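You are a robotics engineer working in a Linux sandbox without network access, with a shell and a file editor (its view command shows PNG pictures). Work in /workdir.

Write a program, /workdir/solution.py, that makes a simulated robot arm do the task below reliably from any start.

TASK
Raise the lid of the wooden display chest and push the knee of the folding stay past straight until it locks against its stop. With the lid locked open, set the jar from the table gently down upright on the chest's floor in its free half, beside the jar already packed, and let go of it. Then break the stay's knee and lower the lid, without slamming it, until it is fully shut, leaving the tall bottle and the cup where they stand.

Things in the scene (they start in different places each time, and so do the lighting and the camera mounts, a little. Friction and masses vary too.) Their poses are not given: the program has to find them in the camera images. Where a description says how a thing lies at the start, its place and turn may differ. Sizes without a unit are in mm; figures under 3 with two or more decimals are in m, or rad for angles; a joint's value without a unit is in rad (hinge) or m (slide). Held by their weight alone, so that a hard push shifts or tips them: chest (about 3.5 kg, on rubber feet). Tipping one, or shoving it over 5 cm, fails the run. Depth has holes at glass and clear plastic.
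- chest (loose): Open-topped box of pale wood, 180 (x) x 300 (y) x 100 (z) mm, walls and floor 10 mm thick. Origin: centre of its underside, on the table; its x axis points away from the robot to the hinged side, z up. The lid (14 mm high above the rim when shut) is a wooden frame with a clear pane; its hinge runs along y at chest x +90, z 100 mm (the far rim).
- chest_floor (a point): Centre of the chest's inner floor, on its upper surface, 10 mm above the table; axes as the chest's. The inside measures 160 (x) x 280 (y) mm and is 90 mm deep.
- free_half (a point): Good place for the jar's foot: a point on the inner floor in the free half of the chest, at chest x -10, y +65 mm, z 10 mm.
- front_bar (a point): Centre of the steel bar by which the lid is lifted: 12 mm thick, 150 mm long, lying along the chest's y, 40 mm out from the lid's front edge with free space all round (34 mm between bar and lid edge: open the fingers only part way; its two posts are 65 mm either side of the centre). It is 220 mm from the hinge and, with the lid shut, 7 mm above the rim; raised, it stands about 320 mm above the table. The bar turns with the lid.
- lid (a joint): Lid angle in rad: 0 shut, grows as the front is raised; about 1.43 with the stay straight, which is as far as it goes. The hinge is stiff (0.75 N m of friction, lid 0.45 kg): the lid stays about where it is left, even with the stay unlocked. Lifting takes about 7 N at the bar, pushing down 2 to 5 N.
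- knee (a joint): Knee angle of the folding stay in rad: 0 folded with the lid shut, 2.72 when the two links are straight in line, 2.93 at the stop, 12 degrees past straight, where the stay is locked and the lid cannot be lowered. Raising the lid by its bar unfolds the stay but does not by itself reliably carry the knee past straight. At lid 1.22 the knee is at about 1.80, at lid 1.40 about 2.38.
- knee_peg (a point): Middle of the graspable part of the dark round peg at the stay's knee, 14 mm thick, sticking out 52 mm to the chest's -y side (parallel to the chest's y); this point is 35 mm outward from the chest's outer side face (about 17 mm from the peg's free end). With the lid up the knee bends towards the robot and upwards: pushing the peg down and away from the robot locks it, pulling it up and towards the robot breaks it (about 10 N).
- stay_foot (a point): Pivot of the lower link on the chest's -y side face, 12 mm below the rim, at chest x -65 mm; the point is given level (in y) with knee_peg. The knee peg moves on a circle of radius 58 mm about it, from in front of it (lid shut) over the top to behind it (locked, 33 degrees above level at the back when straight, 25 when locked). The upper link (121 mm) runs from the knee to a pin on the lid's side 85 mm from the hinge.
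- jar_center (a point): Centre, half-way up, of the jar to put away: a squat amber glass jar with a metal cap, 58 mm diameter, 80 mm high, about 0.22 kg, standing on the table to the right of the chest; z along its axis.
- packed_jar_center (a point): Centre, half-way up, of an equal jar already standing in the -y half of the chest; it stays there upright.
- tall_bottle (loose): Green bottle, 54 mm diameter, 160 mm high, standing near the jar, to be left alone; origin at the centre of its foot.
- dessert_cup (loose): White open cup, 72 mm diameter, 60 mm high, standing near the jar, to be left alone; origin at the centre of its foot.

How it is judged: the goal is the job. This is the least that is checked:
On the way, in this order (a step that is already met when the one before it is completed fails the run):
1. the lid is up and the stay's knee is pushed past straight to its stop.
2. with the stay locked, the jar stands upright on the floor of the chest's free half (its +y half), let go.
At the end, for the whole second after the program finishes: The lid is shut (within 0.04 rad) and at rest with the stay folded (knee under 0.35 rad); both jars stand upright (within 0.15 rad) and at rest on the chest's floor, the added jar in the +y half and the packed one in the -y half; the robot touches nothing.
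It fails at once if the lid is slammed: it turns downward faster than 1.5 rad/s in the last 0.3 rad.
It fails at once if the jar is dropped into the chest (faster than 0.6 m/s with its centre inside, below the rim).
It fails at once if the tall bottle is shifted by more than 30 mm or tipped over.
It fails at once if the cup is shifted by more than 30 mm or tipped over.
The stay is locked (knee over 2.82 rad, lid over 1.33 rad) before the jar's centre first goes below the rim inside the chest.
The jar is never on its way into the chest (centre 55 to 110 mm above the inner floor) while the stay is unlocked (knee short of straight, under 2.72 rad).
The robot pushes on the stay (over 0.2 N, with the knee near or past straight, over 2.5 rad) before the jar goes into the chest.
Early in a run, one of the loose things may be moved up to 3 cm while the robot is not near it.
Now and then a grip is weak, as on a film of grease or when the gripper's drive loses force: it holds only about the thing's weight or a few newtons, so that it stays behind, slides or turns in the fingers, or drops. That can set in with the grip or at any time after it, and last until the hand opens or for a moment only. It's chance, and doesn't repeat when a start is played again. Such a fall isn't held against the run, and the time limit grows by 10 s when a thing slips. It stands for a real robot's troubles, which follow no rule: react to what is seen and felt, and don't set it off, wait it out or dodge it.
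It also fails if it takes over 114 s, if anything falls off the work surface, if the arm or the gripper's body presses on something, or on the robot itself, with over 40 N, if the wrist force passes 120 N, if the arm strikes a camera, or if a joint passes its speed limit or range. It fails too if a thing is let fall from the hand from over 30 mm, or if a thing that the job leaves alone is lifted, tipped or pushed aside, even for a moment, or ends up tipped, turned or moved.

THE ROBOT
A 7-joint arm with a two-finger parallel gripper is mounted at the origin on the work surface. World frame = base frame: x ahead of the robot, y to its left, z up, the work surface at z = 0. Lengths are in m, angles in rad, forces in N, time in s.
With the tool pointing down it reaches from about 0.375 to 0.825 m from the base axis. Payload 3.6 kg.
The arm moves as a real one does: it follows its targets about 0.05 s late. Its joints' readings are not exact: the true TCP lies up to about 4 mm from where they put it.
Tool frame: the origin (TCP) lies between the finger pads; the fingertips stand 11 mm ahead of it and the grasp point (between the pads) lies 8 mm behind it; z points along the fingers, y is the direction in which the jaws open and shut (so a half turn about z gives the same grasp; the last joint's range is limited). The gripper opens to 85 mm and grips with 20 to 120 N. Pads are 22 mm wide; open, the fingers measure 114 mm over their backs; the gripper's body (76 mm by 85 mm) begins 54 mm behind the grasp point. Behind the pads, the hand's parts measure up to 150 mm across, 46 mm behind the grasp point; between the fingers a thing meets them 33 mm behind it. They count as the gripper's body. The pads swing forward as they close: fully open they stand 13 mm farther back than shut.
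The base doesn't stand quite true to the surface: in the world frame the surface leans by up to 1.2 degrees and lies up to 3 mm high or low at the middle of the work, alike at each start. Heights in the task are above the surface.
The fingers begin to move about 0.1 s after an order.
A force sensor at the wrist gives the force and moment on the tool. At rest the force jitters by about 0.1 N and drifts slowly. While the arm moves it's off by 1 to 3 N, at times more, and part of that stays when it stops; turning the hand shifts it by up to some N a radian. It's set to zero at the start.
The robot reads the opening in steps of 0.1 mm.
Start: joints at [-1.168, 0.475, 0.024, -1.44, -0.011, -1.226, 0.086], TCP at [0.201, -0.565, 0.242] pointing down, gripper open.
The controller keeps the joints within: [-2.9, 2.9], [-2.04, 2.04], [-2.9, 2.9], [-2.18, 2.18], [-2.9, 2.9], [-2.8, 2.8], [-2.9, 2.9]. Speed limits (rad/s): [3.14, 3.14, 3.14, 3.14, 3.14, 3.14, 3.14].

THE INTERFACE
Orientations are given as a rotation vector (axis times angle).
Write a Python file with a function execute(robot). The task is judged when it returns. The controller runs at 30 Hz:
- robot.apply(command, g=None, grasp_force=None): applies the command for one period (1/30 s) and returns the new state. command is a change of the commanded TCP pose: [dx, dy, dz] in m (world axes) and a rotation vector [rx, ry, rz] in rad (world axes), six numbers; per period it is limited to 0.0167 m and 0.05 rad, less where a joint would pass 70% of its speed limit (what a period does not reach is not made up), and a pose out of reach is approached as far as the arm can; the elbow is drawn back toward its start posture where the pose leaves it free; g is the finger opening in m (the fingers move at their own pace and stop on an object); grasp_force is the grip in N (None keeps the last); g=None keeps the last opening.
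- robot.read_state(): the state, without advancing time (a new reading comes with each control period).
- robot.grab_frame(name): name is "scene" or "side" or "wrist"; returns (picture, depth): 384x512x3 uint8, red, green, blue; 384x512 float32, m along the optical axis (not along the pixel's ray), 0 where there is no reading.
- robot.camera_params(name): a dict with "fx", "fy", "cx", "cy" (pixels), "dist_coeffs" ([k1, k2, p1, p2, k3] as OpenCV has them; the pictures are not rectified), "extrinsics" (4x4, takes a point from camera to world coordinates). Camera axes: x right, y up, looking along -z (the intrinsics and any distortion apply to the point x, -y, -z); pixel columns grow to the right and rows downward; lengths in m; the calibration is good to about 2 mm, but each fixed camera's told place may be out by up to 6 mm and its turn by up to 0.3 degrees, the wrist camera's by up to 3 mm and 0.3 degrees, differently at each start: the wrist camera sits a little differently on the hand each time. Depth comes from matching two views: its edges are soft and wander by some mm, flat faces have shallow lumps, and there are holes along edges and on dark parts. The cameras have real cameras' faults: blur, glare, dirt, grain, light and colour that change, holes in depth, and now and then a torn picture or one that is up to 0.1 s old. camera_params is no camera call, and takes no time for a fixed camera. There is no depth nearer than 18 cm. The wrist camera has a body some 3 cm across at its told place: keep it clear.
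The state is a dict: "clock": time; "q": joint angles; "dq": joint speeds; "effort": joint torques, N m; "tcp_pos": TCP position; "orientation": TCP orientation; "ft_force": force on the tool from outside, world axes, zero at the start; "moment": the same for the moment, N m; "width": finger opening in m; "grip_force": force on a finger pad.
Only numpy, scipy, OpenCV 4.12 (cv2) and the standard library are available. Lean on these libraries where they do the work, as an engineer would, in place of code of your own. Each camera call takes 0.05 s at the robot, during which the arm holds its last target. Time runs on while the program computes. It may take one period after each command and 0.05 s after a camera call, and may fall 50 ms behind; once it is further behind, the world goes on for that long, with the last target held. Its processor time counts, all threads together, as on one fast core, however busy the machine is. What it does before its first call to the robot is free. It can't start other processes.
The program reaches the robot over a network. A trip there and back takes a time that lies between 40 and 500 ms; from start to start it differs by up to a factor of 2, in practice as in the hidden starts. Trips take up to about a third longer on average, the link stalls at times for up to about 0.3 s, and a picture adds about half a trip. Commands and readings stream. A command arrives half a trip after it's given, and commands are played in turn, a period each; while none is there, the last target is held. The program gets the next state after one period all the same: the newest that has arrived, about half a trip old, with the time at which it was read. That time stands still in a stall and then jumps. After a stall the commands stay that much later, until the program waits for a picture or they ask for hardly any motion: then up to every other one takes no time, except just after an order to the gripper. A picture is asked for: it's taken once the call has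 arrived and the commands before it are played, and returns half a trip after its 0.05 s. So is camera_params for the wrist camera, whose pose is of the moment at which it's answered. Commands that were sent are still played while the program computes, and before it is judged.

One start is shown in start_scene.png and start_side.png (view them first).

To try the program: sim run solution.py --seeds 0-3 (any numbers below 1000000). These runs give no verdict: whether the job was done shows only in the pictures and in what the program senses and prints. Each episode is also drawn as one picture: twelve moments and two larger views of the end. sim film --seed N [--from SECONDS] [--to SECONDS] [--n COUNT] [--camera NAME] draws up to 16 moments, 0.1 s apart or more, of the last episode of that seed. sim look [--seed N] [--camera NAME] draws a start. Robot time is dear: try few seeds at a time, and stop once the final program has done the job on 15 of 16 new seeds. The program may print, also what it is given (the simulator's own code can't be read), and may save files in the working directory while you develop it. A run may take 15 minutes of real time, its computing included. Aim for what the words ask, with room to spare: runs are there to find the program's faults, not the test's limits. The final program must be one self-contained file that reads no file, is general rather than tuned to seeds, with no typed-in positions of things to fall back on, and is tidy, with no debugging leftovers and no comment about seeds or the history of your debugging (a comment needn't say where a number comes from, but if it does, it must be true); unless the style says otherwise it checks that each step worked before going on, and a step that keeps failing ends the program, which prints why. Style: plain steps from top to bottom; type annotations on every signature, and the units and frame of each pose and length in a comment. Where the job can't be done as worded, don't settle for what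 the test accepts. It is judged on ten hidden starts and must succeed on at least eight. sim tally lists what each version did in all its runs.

View /workdir/start_scene.png

View /workdir/start_side.png

```bash
cd /workdir; ls -la; sim --help; sim run --help; sim film --help; sim look --help; nproc; python3 -V
```

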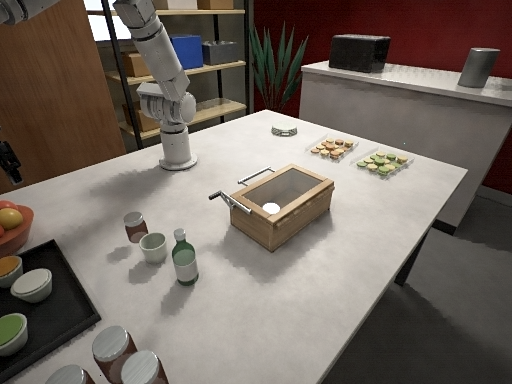

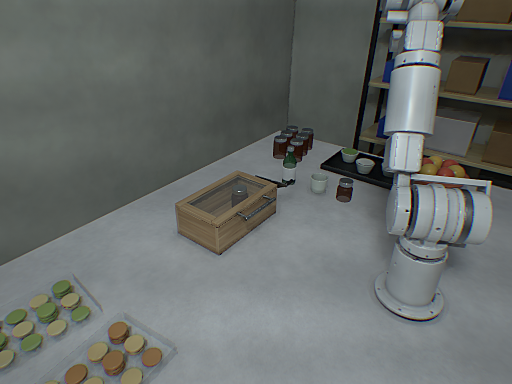

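```text
total 508
drwxr-xr-x  3 agent agent   4096 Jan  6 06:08 .
drwxr-xr-x 23 root  root    4096 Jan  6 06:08 ..
drwxr-xr-x  2 agent agent   4096 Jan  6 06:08 pics
-rw-r--r--  1 agent agent 279718 Jan  1  1970 start_scene.png
-rw-r--r--  1 agent agent 223038 Jan  1  1970 start_side.png
usage: sim [-h] {run,look,film,tally} ...

positional arguments:
  {run,look,film,tally}

options:
  -h, --help            show this help message and exit
usage: sim run [-h] [--seeds SEEDS] [--film] program

positional arguments:
  program

options:
  -h, --help     show this help message and exit
  --seeds SEEDS
  --film
usage: sim film [-h] [--seed SEED] [--from START] [--to STOP] [--n N]
                [--camera CAMERA]

options:
  -h, --help       show this help message and exit
  --seed SEED
  --from START
  --to STOP
  --n N
  --camera CAMERA
usage: sim look [-h] [--seed SEED] [--camera CAMERA]

options:
  -h, --help       show this help message and exit
  --seed SEED
  --camera CAMERA
4
Python 3.13.15
```

```bash
cd /workdir; for s in 1 2 3; do sim look --seed $s; done; sim look --seed 1 --camera wrist; ls pics; sim tally; python3 -c "import cv2,scipy,numpy;print(cv2.__version__,scipy.__version__,numpy.__version__)"; pip list 2>/dev/null
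```

```text
picture: /workdir/pics/look_1.png
picture: /workdir/pics/look_2.png
picture: /workdir/pics/look_3.png
picture: /workdir/pics/look_4.png
look_1.png
look_2.png
look_3.png
look_4.png
no runs yet
4.12.0 1.16.1 2.3.5
```

View /workdir/pics/look_1.png

View /workdir/pics/look_2.png

View /workdir/pics/look_3.png

View /workdir/pics/look_4.png

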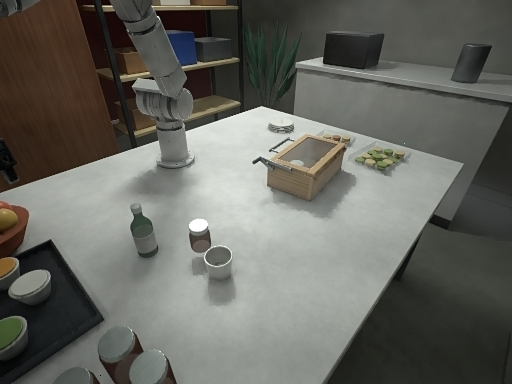

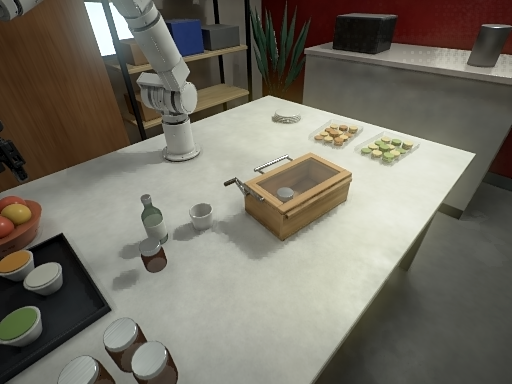

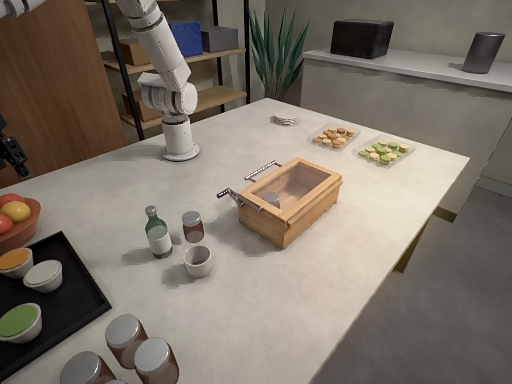

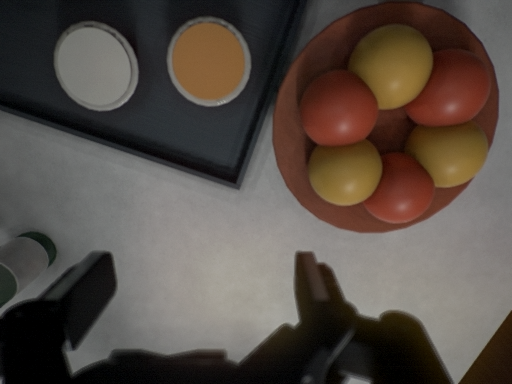

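```bash
mkdir -p /workdir/dev && cd /workdir && cat > dev/probe.py <<'E'
import numpy as np, pickle, time, os, glob
from scipy.spatial.transform import Rotation as R
def execute(robot):
    log=[]; fr=[]
    s=robot.read_state(); print(s)
    def grab(n):
        p,d=robot.grab_frame(n); c=robot.camera_params(n); st=robot.read_state()
        fr.append((n,p,d,c,st)); print(n,st['clock'])
    for n in ('scene','side','wrist'): grab(n)
    print([f[3] for f in fr])
    cur=[np.array(s['tcp_pos']),R.from_rotvec(s['orientation'])]
    def move(p,r,T):
        n=int(T*30); dp=np.array(p)-cur[0]; dr=(r*cur[1].inv()).as_rotvec()
        u=np.linspace(0,1,n+1); u=u*u*(3-2*u)
        for k in np.diff(u):
            st=robot.apply(np.r_[dp*k,dr*k]); log.append((st,np.r_[dp*k,dr*k]))
        for k in range(15):
            st=robot.apply(np.zeros(6)); log.append((st,np.zeros(6)))
        cur[0]=np.array(p); cur[1]=r
        print(np.round(st['tcp_pos'],4),np.round(p,4),np.round(st['q'],2),(R.from_rotvec(st['orientation'])*r.inv()).magnitude(),np.round(st['ft_force'],1))
    r0=cur[1]; print(r0.as_matrix())
    move([0.42,-0.3,0.38],R.from_euler('z',0.6)*r0,2.0); grab('wrist')
    move([0.45,0.0,0.38],R.from_euler('z',1.2)*r0,1.6); grab('wrist'); grab('scene'); grab('side')
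    move([0.45,0.0,0.35],R.from_euler('y',-0.7)*R.from_euler('z',1.2)*r0,1.2); grab('wrist')
    move([0.5,-0.1,0.35],R.from_euler('x',0.7)*R.from_euler('z',0.3)*r0,1.8); grab('wrist')
    k=len(glob.glob('/workdir/dev/probe_*.pkl'))
    pickle.dump((log,fr),open(f'/workdir/dev/probe_{k}.pkl','wb'))
E
time sim run dev/probe.py --seeds 0; ls . dev
```

```text
seed 0: ran (14.38 s)
  peaks (forces smoothed over 0.04 s; joint_speed as a share of its limit): {'wrist_N': 2.79, 'joint_speed': 0.69}
  printed:
    {'clock': 0.0, 'q': array([-1.16446486,  0.47925164,  0.02633168, -1.44376512, -0.01148503,
           -1.22404492,  0.08665985]), 'dq': array([ 0.00058052, -0.00233212, -0.00111192,  0.00066473,  0.00157059,
            0.00344291,  0.00032769]), 'effort': array([-9.75102880e-01, -3.72844033e+01, -2.62926823e+00,  1.35822430e+01,
           -1.70166083e+00,  8.92433137e-02,  7.56770870e-03]), 'tcp_pos': array([ 0.20432863, -0.56329369,  0.23859903]), 'orientation': array([-2.56880499,  1.80186675,  0.00612353]), 'ft_force': array([0., 0., 0.]), 'moment': array([-0.00229176, -0.0014824 , -0.00344717]), 'grip_force': 0.0, 'width': 0.085422}
    scene 0.2667
    side 0.6417
    wrist 1.225
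    [{'fx': 278.93333333333334, 'fy': 278.93333333333334, 'cx': 255.76666666666668, 'cy': 191.76666666666668, 'dist_coeffs': array([0., 0., 0., 0., 0.]), 'extrinsics': array([[ 0.71922564, -0.43304927,  0.54330728,  0.9955576 ],
           [ 0.69457929,  0.42952724, -0.57711867, -0.55283171],
           [ 0.01655554,  0.79244853,  0.60971406,  0.62693006],
           [ 0.        ,  0.        ,  0.        ,  1.        ]])}, {'fx': 342.108, 'fy': 342.108, 'cx': 254.47600000000003, 'cy': 191.356, 'dist_coeffs': array([0., 0., 0., 0., 0.]), 'extrinsics': array([[-8.13125409e-01,  2.78288252e-01, -5.11256020e-01,
            -5.72800057e-02],
           [-5.82087908e-01, -3.90038378e-01,  7.13473007e-01,
             7.62257950e-01],
           [-8.58312707e-04,  8.77738977e-01,  4.79138342e-01,
             6.42451470e-01],
           [ 0.00000000e+00,  0.00000000e+00,  0.00000000e+00,
             1.00000000e+00]])}, {'fx': 314.48, 'fy': 314.088, 'cx': 257.284, 'cy': 192.7, 'dist_coeffs': array([-5.357e-02,  5.939e-02, -7.800e-04, -1.000e-05, -2.017e-02]), 'extrinsics': array([[-9.39970051e-01,  3.24840726e-01,  1.04569622e-01,
             2.09070822e-01],
           [-3.41256945e-01, -8.94761667e-01, -2.88002182e-01,
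            -6.45416977e-01],
           [ 1.00516489e-05, -3.06398535e-01,  9.51903324e-01,
             3.70113599e-01],
           [ 0.00000000e+00,  0.00000000e+00,  0.00000000e+00,
             1.00000000e+00]])}]
    [[ 3.40461604e-01 -9.40257896e-01 -9.92875570e-04]
     [-9.40242925e-01 -3.40461866e-01  5.38134734e-03]
     [-5.39789059e-03 -8.98597917e-04 -9.99985028e-01]]
    [ 0.4162 -0.302   0.3854] [ 0.42 -0.3   0.38] [-0.67  0.21  0.17 -1.44 -0.04 -1.49  0.13] 0.010598710615095989 [-1.4  0.2 -0.3]
    wrist 4.325
    [ 0.4461 -0.0035  0.3837] [0.45 0.   0.38] [-0.14  0.07  0.25 -1.62 -0.02 -1.46  0.15] 0.0110391440805569 [-1.8 -0.4 -0.3]
    wrist 7.0333
    scene 7.3917
    side 7.775
    [ 0.4465 -0.0036  0.3557] [0.45 0.   0.35] [ 0.37 -0.25 -0.16 -2.18 -0.32 -0.55  0.45] 0.01478333559019259 [-0.8 -0.2 -0.8]
    wrist 10.075
    [ 0.4978 -0.1017  0.3543] [ 0.5  -0.1   0.35] [-0.36  0.46 -0.19 -1.3   0.69 -1.78  0.38] 0.012545221038816157 [-0.5  0.4  1. ]
    wrist 12.9833
seed 0 drawn, picture: /workdir/pics/film_1_0.png
1 run
.:
dev
pics
start_scene.png
start_side.png

dev:
probe.py
probe_0.pkl

real	0m48.639s
user	0m0.061s
sys	0m0.020s
```

```bash
cd /workdir && cat > dev/view.py <<'E'
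import pickle,sys,cv2,numpy as np
log,fr=pickle.load(open(sys.argv[1],'rb'))[:2]
idx=[int(a) for a in sys.argv[2:]] or range(len(fr))
rows=[]
for i in idx:
    n,p,d,c,st=fr[i][:5]
    lo,hi=np.percentile(d[d>0],[1,90])
    dv=cv2.applyColorMap(np.clip((d-lo)/(hi-lo)*255,0,255).astype(np.uint8),cv2.COLORMAP_TURBO); dv[d==0]=0
    rows.append(np.hstack([p[...,::-1],dv]))
cv2.imwrite('/workdir/dev/v.png',np.vstack(rows))
E
python3 dev/view.py dev/probe_0.pkl 3 4 7 8; cp dev/v.png dev/v1.png;  python3 dev/view.py dev/probe_0.pkl 0 1 5 6
```

View /workdir/dev/v1.png

View /workdir/dev/v.png

View /workdir/pics/film_1_0.png

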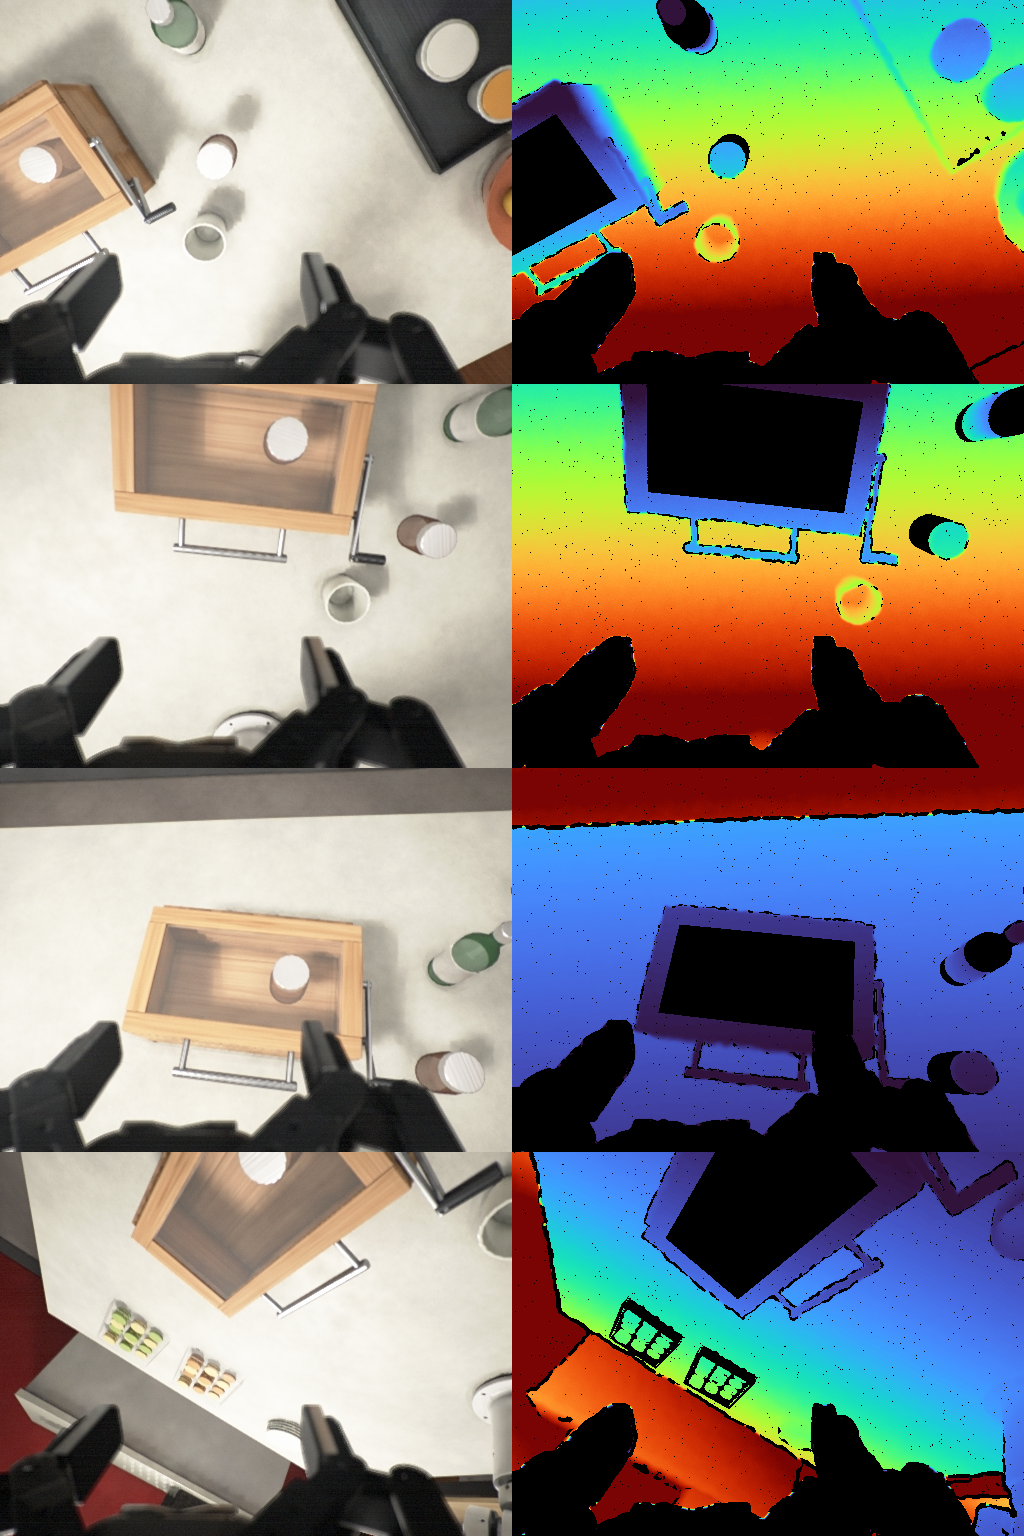

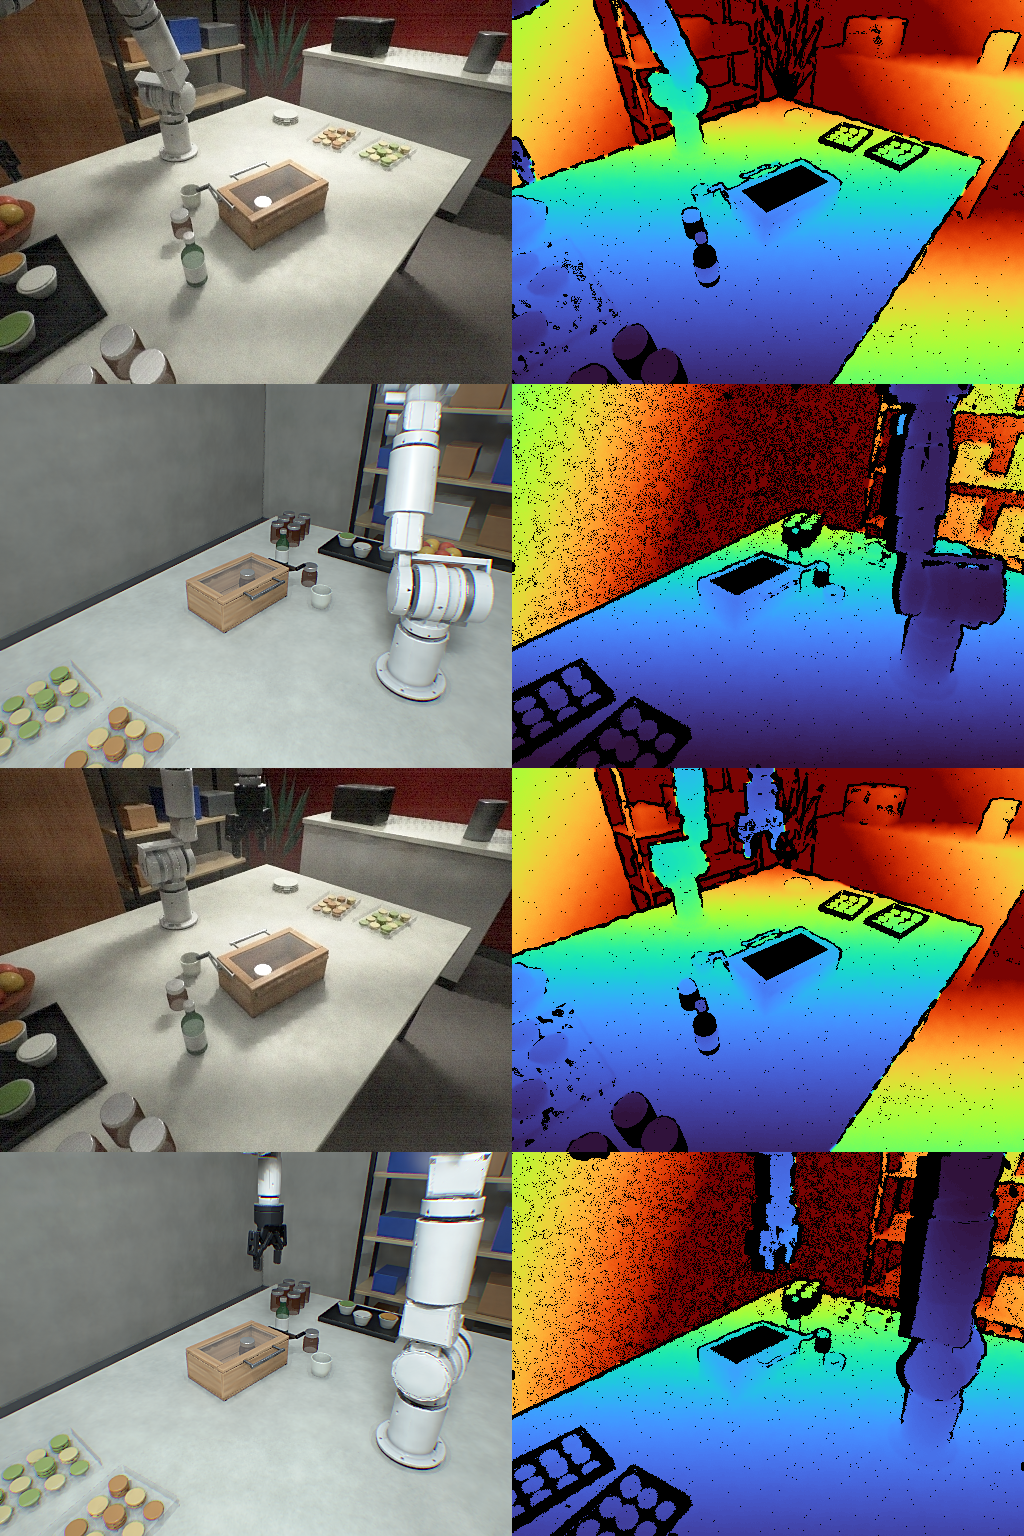

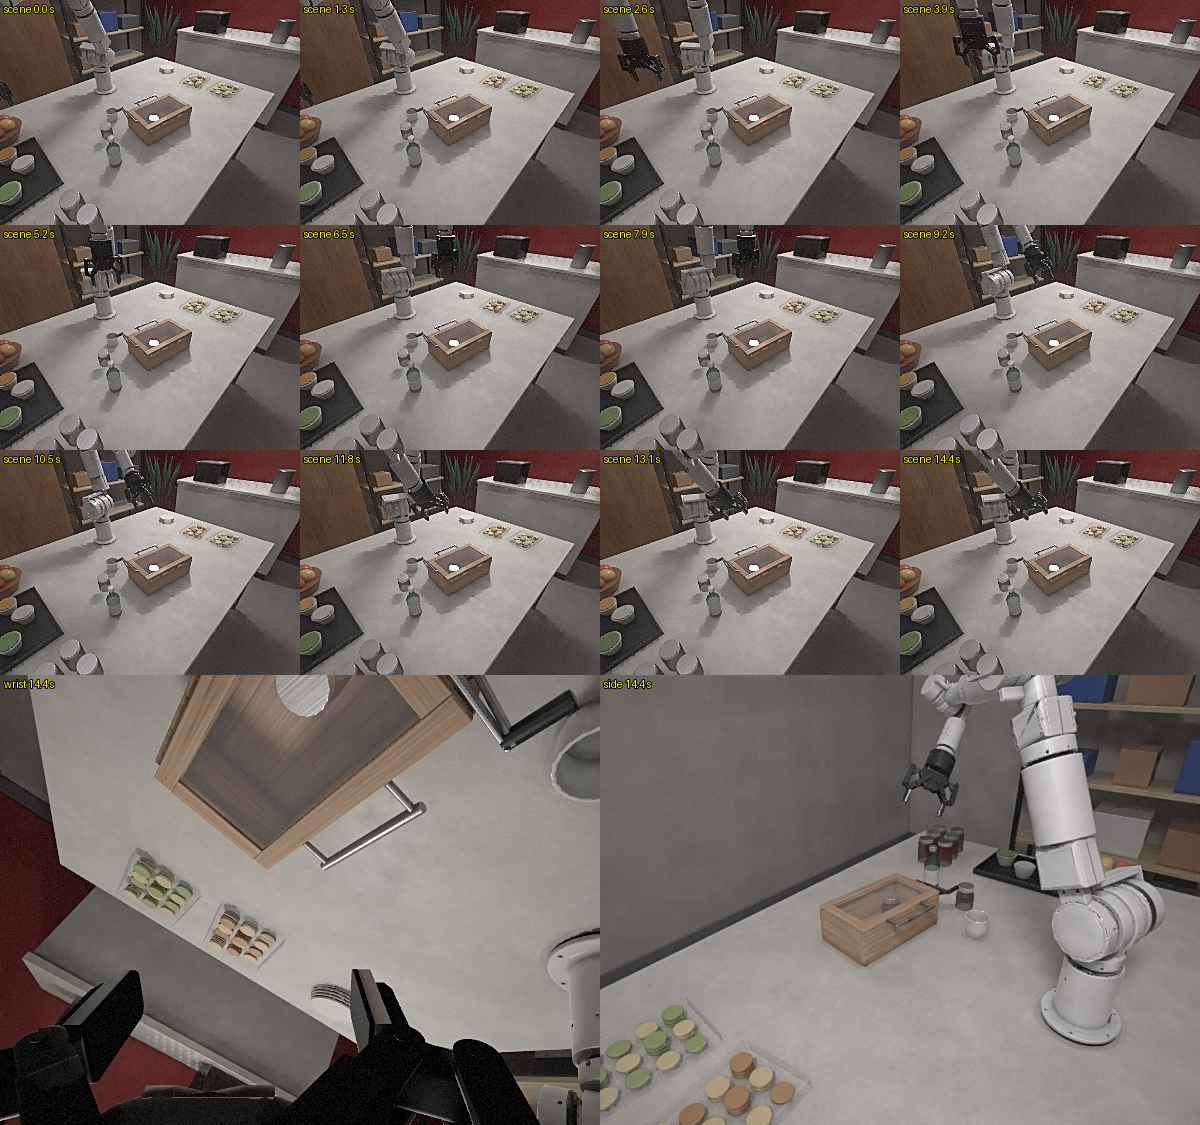

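```bash
cd /workdir && cat > dev/kin.py <<'E'
import pickle,numpy as np,cv2
from scipy.spatial.transform import Rotation as R
from scipy.optimize import least_squares
log,fr=pickle.load(open('dev/probe_0.pkl','rb'))
Q=np.array([s['q'] for s,_ in log]);P=np.array([s['tcp_pos'] for s,_ in log]);O=R.from_rotvec([s['orientation'] for s,_ in log])
import itertools
best=[]
for sg in itertools.product([1,-1],repeat=6):
    sg=(1,)+sg
    r=R.identity(len(Q))
    for i in range(7): r=r*R.from_rotvec(np.outer(Q[:,i]*sg[i],[0,0,1] if i%2==0 else [0,1,0]))
    e=r.inv()*O; best.append(((e*e.mean().inv()).magnitude().max(),sg,e.mean().as_rotvec()))
best.sort(key=lambda b:b[0]); print(best[:3])
sg=best[0][1]
r=R.identity(len(Q)); A=[np.tile([[0],[0],[1.]],(len(Q),1,1))]
for i in range(7):
    r=r*R.from_rotvec(np.outer(Q[:,i]*sg[i],[0,0,1] if i%2==0 else [0,1,0]))
    if i%2==1: A.append(r.as_matrix()[:,:,[2]])
    if i in(2,3): A.append(r.as_matrix()[:,:,[0]])
A=np.concatenate(A,2).reshape(-1,len(A)); x=np.linalg.lstsq(A,P.ravel(),rcond=None)[0]; print(x,np.abs(A@x-P.ravel()).max())
for n,p,d,c,st in fr:
    if n=='wrist':
        T=np.eye(4);T[:3,:3]=R.from_rotvec(st['orientation']).as_matrix();T[:3,3]=st['tcp_pos']
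        print(np.round(np.linalg.inv(T)@c['extrinsics'],4)[:3])
t=np.array([s['clock'] for s,_ in log]); C=np.cumsum([c[:3] for _,c in log],0)+[0.201,-0.565,0.242]
for i in range(0,140,4): print(i,round(t[i],3),np.round(C[i],4),np.round(P[i],4),np.round(log[i][0]['ft_force'],1))
E
python3 dev/kin.py
cat > dev/top.py <<'E'
import pickle,sys,cv2,numpy as np
log,fr=pickle.load(open(sys.argv[1],'rb'))[:2]
def cloud(d,c):
    v,u=np.nonzero(d>0); K=np.array([[c['fx'],0,c['cx']],[0,c['fy'],c['cy']],[0,0,1]])
    xy=cv2.undistortPoints(np.c_[u,v].astype(float)[:,None],K,c['dist_coeffs'])[:,0]; z=d[v,u]
    p=np.c_[xy[:,0]*z,-xy[:,1]*z,-z]; E=c['extrinsics']; return p@E[:3,:3].T+E[:3,3]
ims=[]
for i in map(int,sys.argv[2:]):
    n,p,d,c,st=fr[i][:5]; P=cloud(d,c); P=P[np.argsort(P[:,2])]
    m=(P[:,0]>0.2)&(P[:,0]<0.9)&(abs(P[:,1])<0.5)&(abs(P[:,2])<0.02)
    A=np.c_[P[m,:2],np.ones(m.sum())]; z=P[m,2]; w=np.ones(len(z),bool)
    for _ in range(4): x=np.linalg.lstsq(A[w],z[w],rcond=None)[0]; w=abs(A@x-z)<0.004
    print(n,x,np.std((A@x-z)[w]))
    im=np.zeros((600,800,3),np.uint8); r=((0.9-P[:,0])*750).astype(int); cc=((0.5-P[:,1])*750).astype(int)
    h=P[:,2]-P[:,:2]@x[:2]-x[2]
    m=(r>=0)&(r<600)&(cc>=0)&(cc<800)&(h<0.4)
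    im[r[m],cc[m]]=cv2.applyColorMap(np.clip(h[m]/0.16*255,0,255).astype(np.uint8)[:,None],cv2.COLORMAP_TURBO)[:,0]
    ims.append(im)
while len(ims)%2: ims.append(ims[0]*0)
cv2.imwrite('/workdir/dev/v.png',np.vstack([np.hstack(ims[i:i+2]) for i in range(0,len(ims),2)]))
E
python3 dev/top.py dev/probe_0.pkl 0 1 3 4 7 8
```

View /workdir/dev/v.png

```text
[(np.float64(1.5731636766160416e-15), (1, 1, 1, -1, 1, -1, 1), array([ 4.03984813e-17, -6.97482992e-16,  3.14118408e+00])), (np.float64(0.38549473327990397), (1, -1, 1, 1, -1, -1, -1), array([ 3.02999199, -0.04213535, -0.59469116])), (np.float64(0.49289337567924885), (1, 1, 1, 1, -1, 1, -1), array([ 6.67485095e-01,  1.36359927e-04, -2.77833727e+00]))]
[ 0.15430808  0.43849544  0.04490317  0.35046395 -0.0783266   0.2416071 ] 0.05123275033969379
[[ 7.000e-04  9.536e-01  3.012e-01  7.810e-02]
 [ 1.000e+00 -3.000e-04 -1.100e-03  2.350e-02]
 [-1.000e-03  3.012e-01 -9.536e-01 -1.320e-01]]
[[ 7.000e-04  9.536e-01  3.012e-01  7.810e-02]
 [ 1.000e+00 -4.000e-04 -1.100e-03  2.350e-02]
 [-9.000e-04  3.012e-01 -9.536e-01 -1.320e-01]]
[[ 8.000e-04  9.536e-01  3.012e-01  7.810e-02]
 [ 1.000e+00 -4.000e-04 -1.100e-03  2.350e-02]
 [-1.000e-03  3.012e-01 -9.536e-01 -1.320e-01]]
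[[ 7.000e-04  9.536e-01  3.012e-01  7.810e-02]
 [ 1.000e+00 -3.000e-04 -1.100e-03  2.350e-02]
 [-9.000e-04  3.012e-01 -9.536e-01 -1.320e-01]]
[[ 7.000e-04  9.536e-01  3.012e-01  7.810e-02]
 [ 1.000e+00 -4.000e-04 -1.100e-03  2.350e-02]
 [-1.000e-03  3.012e-01 -9.536e-01 -1.320e-01]]
0 1.258 [ 0.2012 -0.5648  0.2421] [ 0.2044 -0.5632  0.2386] [ 0.3  0.1 -0.2]
4 1.392 [ 0.2052 -0.5598  0.2448] [ 0.2044 -0.5632  0.2386] [-0.1 -0.  -0.2]
8 1.525 [ 0.2141 -0.549   0.2506] [ 0.2044 -0.5632  0.2386] [ 0.1  0.  -0.1]
12 1.65 [ 0.227  -0.5333  0.259 ] [ 0.205  -0.5611  0.2412] [0.4 0.4 0.1]
16 1.8 [ 0.2431 -0.5136  0.2696] [ 0.21   -0.5505  0.2497] [-1.6  0.3 -0.6]
20 1.925 [ 0.2618 -0.4908  0.2818] [ 0.2269 -0.5338  0.2587] [ 1.3  0.5 -0.3]
24 2.067 [ 0.2821 -0.466   0.2952] [ 0.2479 -0.5109  0.2706] [ 1.4 -0.2 -0.8]
28 2.2 [ 0.3034 -0.4399  0.3092] [ 0.2651 -0.4885  0.2832] [-1.7 -0.5 -0.1]
32 2.317 [ 0.325  -0.4137  0.3233] [ 0.2826 -0.4668  0.295 ] [-0.8  1.7  1.5]
36 2.458 [ 0.3459 -0.3881  0.337 ] [ 0.3051 -0.4391  0.3099] [-0.6  0.3 -0.9]
40 2.592 [ 0.3655 -0.3642  0.3498] [ 0.3262 -0.4123  0.3236] [-1.4 -0.2  0.1]
44 2.725 [ 0.383  -0.3428  0.3613] [ 0.3457 -0.3854  0.3356] [ 0.3  1.3 -2.1]
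48 2.858 [ 0.3976 -0.325   0.3709] [ 0.3652 -0.3615  0.3485] [-0.4 -0.4  0.2]
52 2.992 [ 0.4085 -0.3116  0.3781] [ 0.3827 -0.3403  0.3601] [-0.8 -1.1  0. ]
56 3.125 [ 0.4151 -0.3036  0.3824] [ 0.3976 -0.3236  0.3704] [-0.4  0.6 -0.4]
60 3.267 [ 0.4167 -0.3017  0.3834] [ 0.4092 -0.3104  0.3783] [-0.2  0.3  0.5]
64 3.392 [ 0.4167 -0.3017  0.3834] [ 0.4153 -0.3033  0.3826] [-1.  -0.1  0.2]
68 3.533 [ 0.4167 -0.3017  0.3834] [ 0.4169 -0.3015  0.3844] [-0.6  0.4 -0.6]
72 3.658 [ 0.4167 -0.3017  0.3834] [ 0.4162 -0.3021  0.3851] [-0.9 -0.  -0.6]
76 4.4 [ 0.4168 -0.3002  0.3834] [ 0.4168 -0.302   0.3837] [-1.   0.3 -0.1]
80 4.533 [ 0.418  -0.2888  0.3834] [ 0.4168 -0.302   0.3837] [-0.9  0.4 -0.5]
84 4.658 [ 0.42   -0.2681  0.3834] [ 0.4169 -0.3015  0.3837] [-0.9 -0.2 -0.2]
88 4.792 [ 0.4228 -0.24    0.3834] [ 0.4148 -0.295   0.3829] [-2.5 -2.4 -0.4]
92 4.925 [ 0.4262 -0.2068  0.3834] [ 0.4188 -0.2716  0.3831] [-0.5 -0.3  0.6]
96 5.067 [ 0.4298 -0.1704  0.3834] [ 0.4229 -0.2394  0.3836] [-0.6 -1.4 -2. ]
100 5.192 [ 0.4335 -0.133   0.3834] [ 0.4269 -0.2068  0.3838] [-1.5 -2.3 -0.9]
104 5.333 [ 0.4372 -0.0966  0.3834] [ 0.4308 -0.1679  0.384 ] [-0.9 -0.6 -0.8]
108 5.458 [ 0.4405 -0.0634  0.3834] [ 0.4342 -0.1326  0.3841] [-2.3 -0.7  0.4]
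112 5.592 [ 0.4433 -0.0353  0.3834] [ 0.438  -0.0951  0.3841] [-2.6  0.6  0.8]
116 5.725 [ 0.4454 -0.0146  0.3834] [ 0.4415 -0.0593  0.3842] [-0.3 -1.1  1. ]
120 5.858 [ 0.4465 -0.0032  0.3834] [ 0.444  -0.0314  0.3841] [-1.4 -0.9 -0.2]
124 5.992 [ 0.4467 -0.0017  0.3834] [ 0.4454 -0.0105  0.3841] [-0.4  0.9  0.2]
128 6.125 [ 0.4467 -0.0017  0.3834] [0.4454 0.0006 0.3841] [-1.5  0.5 -0.1]
132 6.258 [ 0.4467 -0.0017  0.3834] [4.453e-01 1.000e-04 3.837e-01] [-2.  -0.8 -0.1]
136 6.4 [ 0.4467 -0.0017  0.3834] [ 0.446  -0.0028  0.3837] [-1.6 -0.5 -0.5]
scene [0.01549744 0.00249957 0.00347817] 0.0015699953502029277
side [ 0.01620499  0.00173803 -0.01434738] 0.0018537590523496775
wrist [ 0.01745648  0.00603716 -0.004949  ] 0.001044694524007654
wrist [ 0.01595018  0.00263517 -0.00554862] 0.0010414518174942232
wrist [ 0.0161454   0.00143406 -0.00770862] 0.0010416050760785125
wrist [ 0.01791624  0.00491124 -0.00532748] 0.0012156715181334788
```

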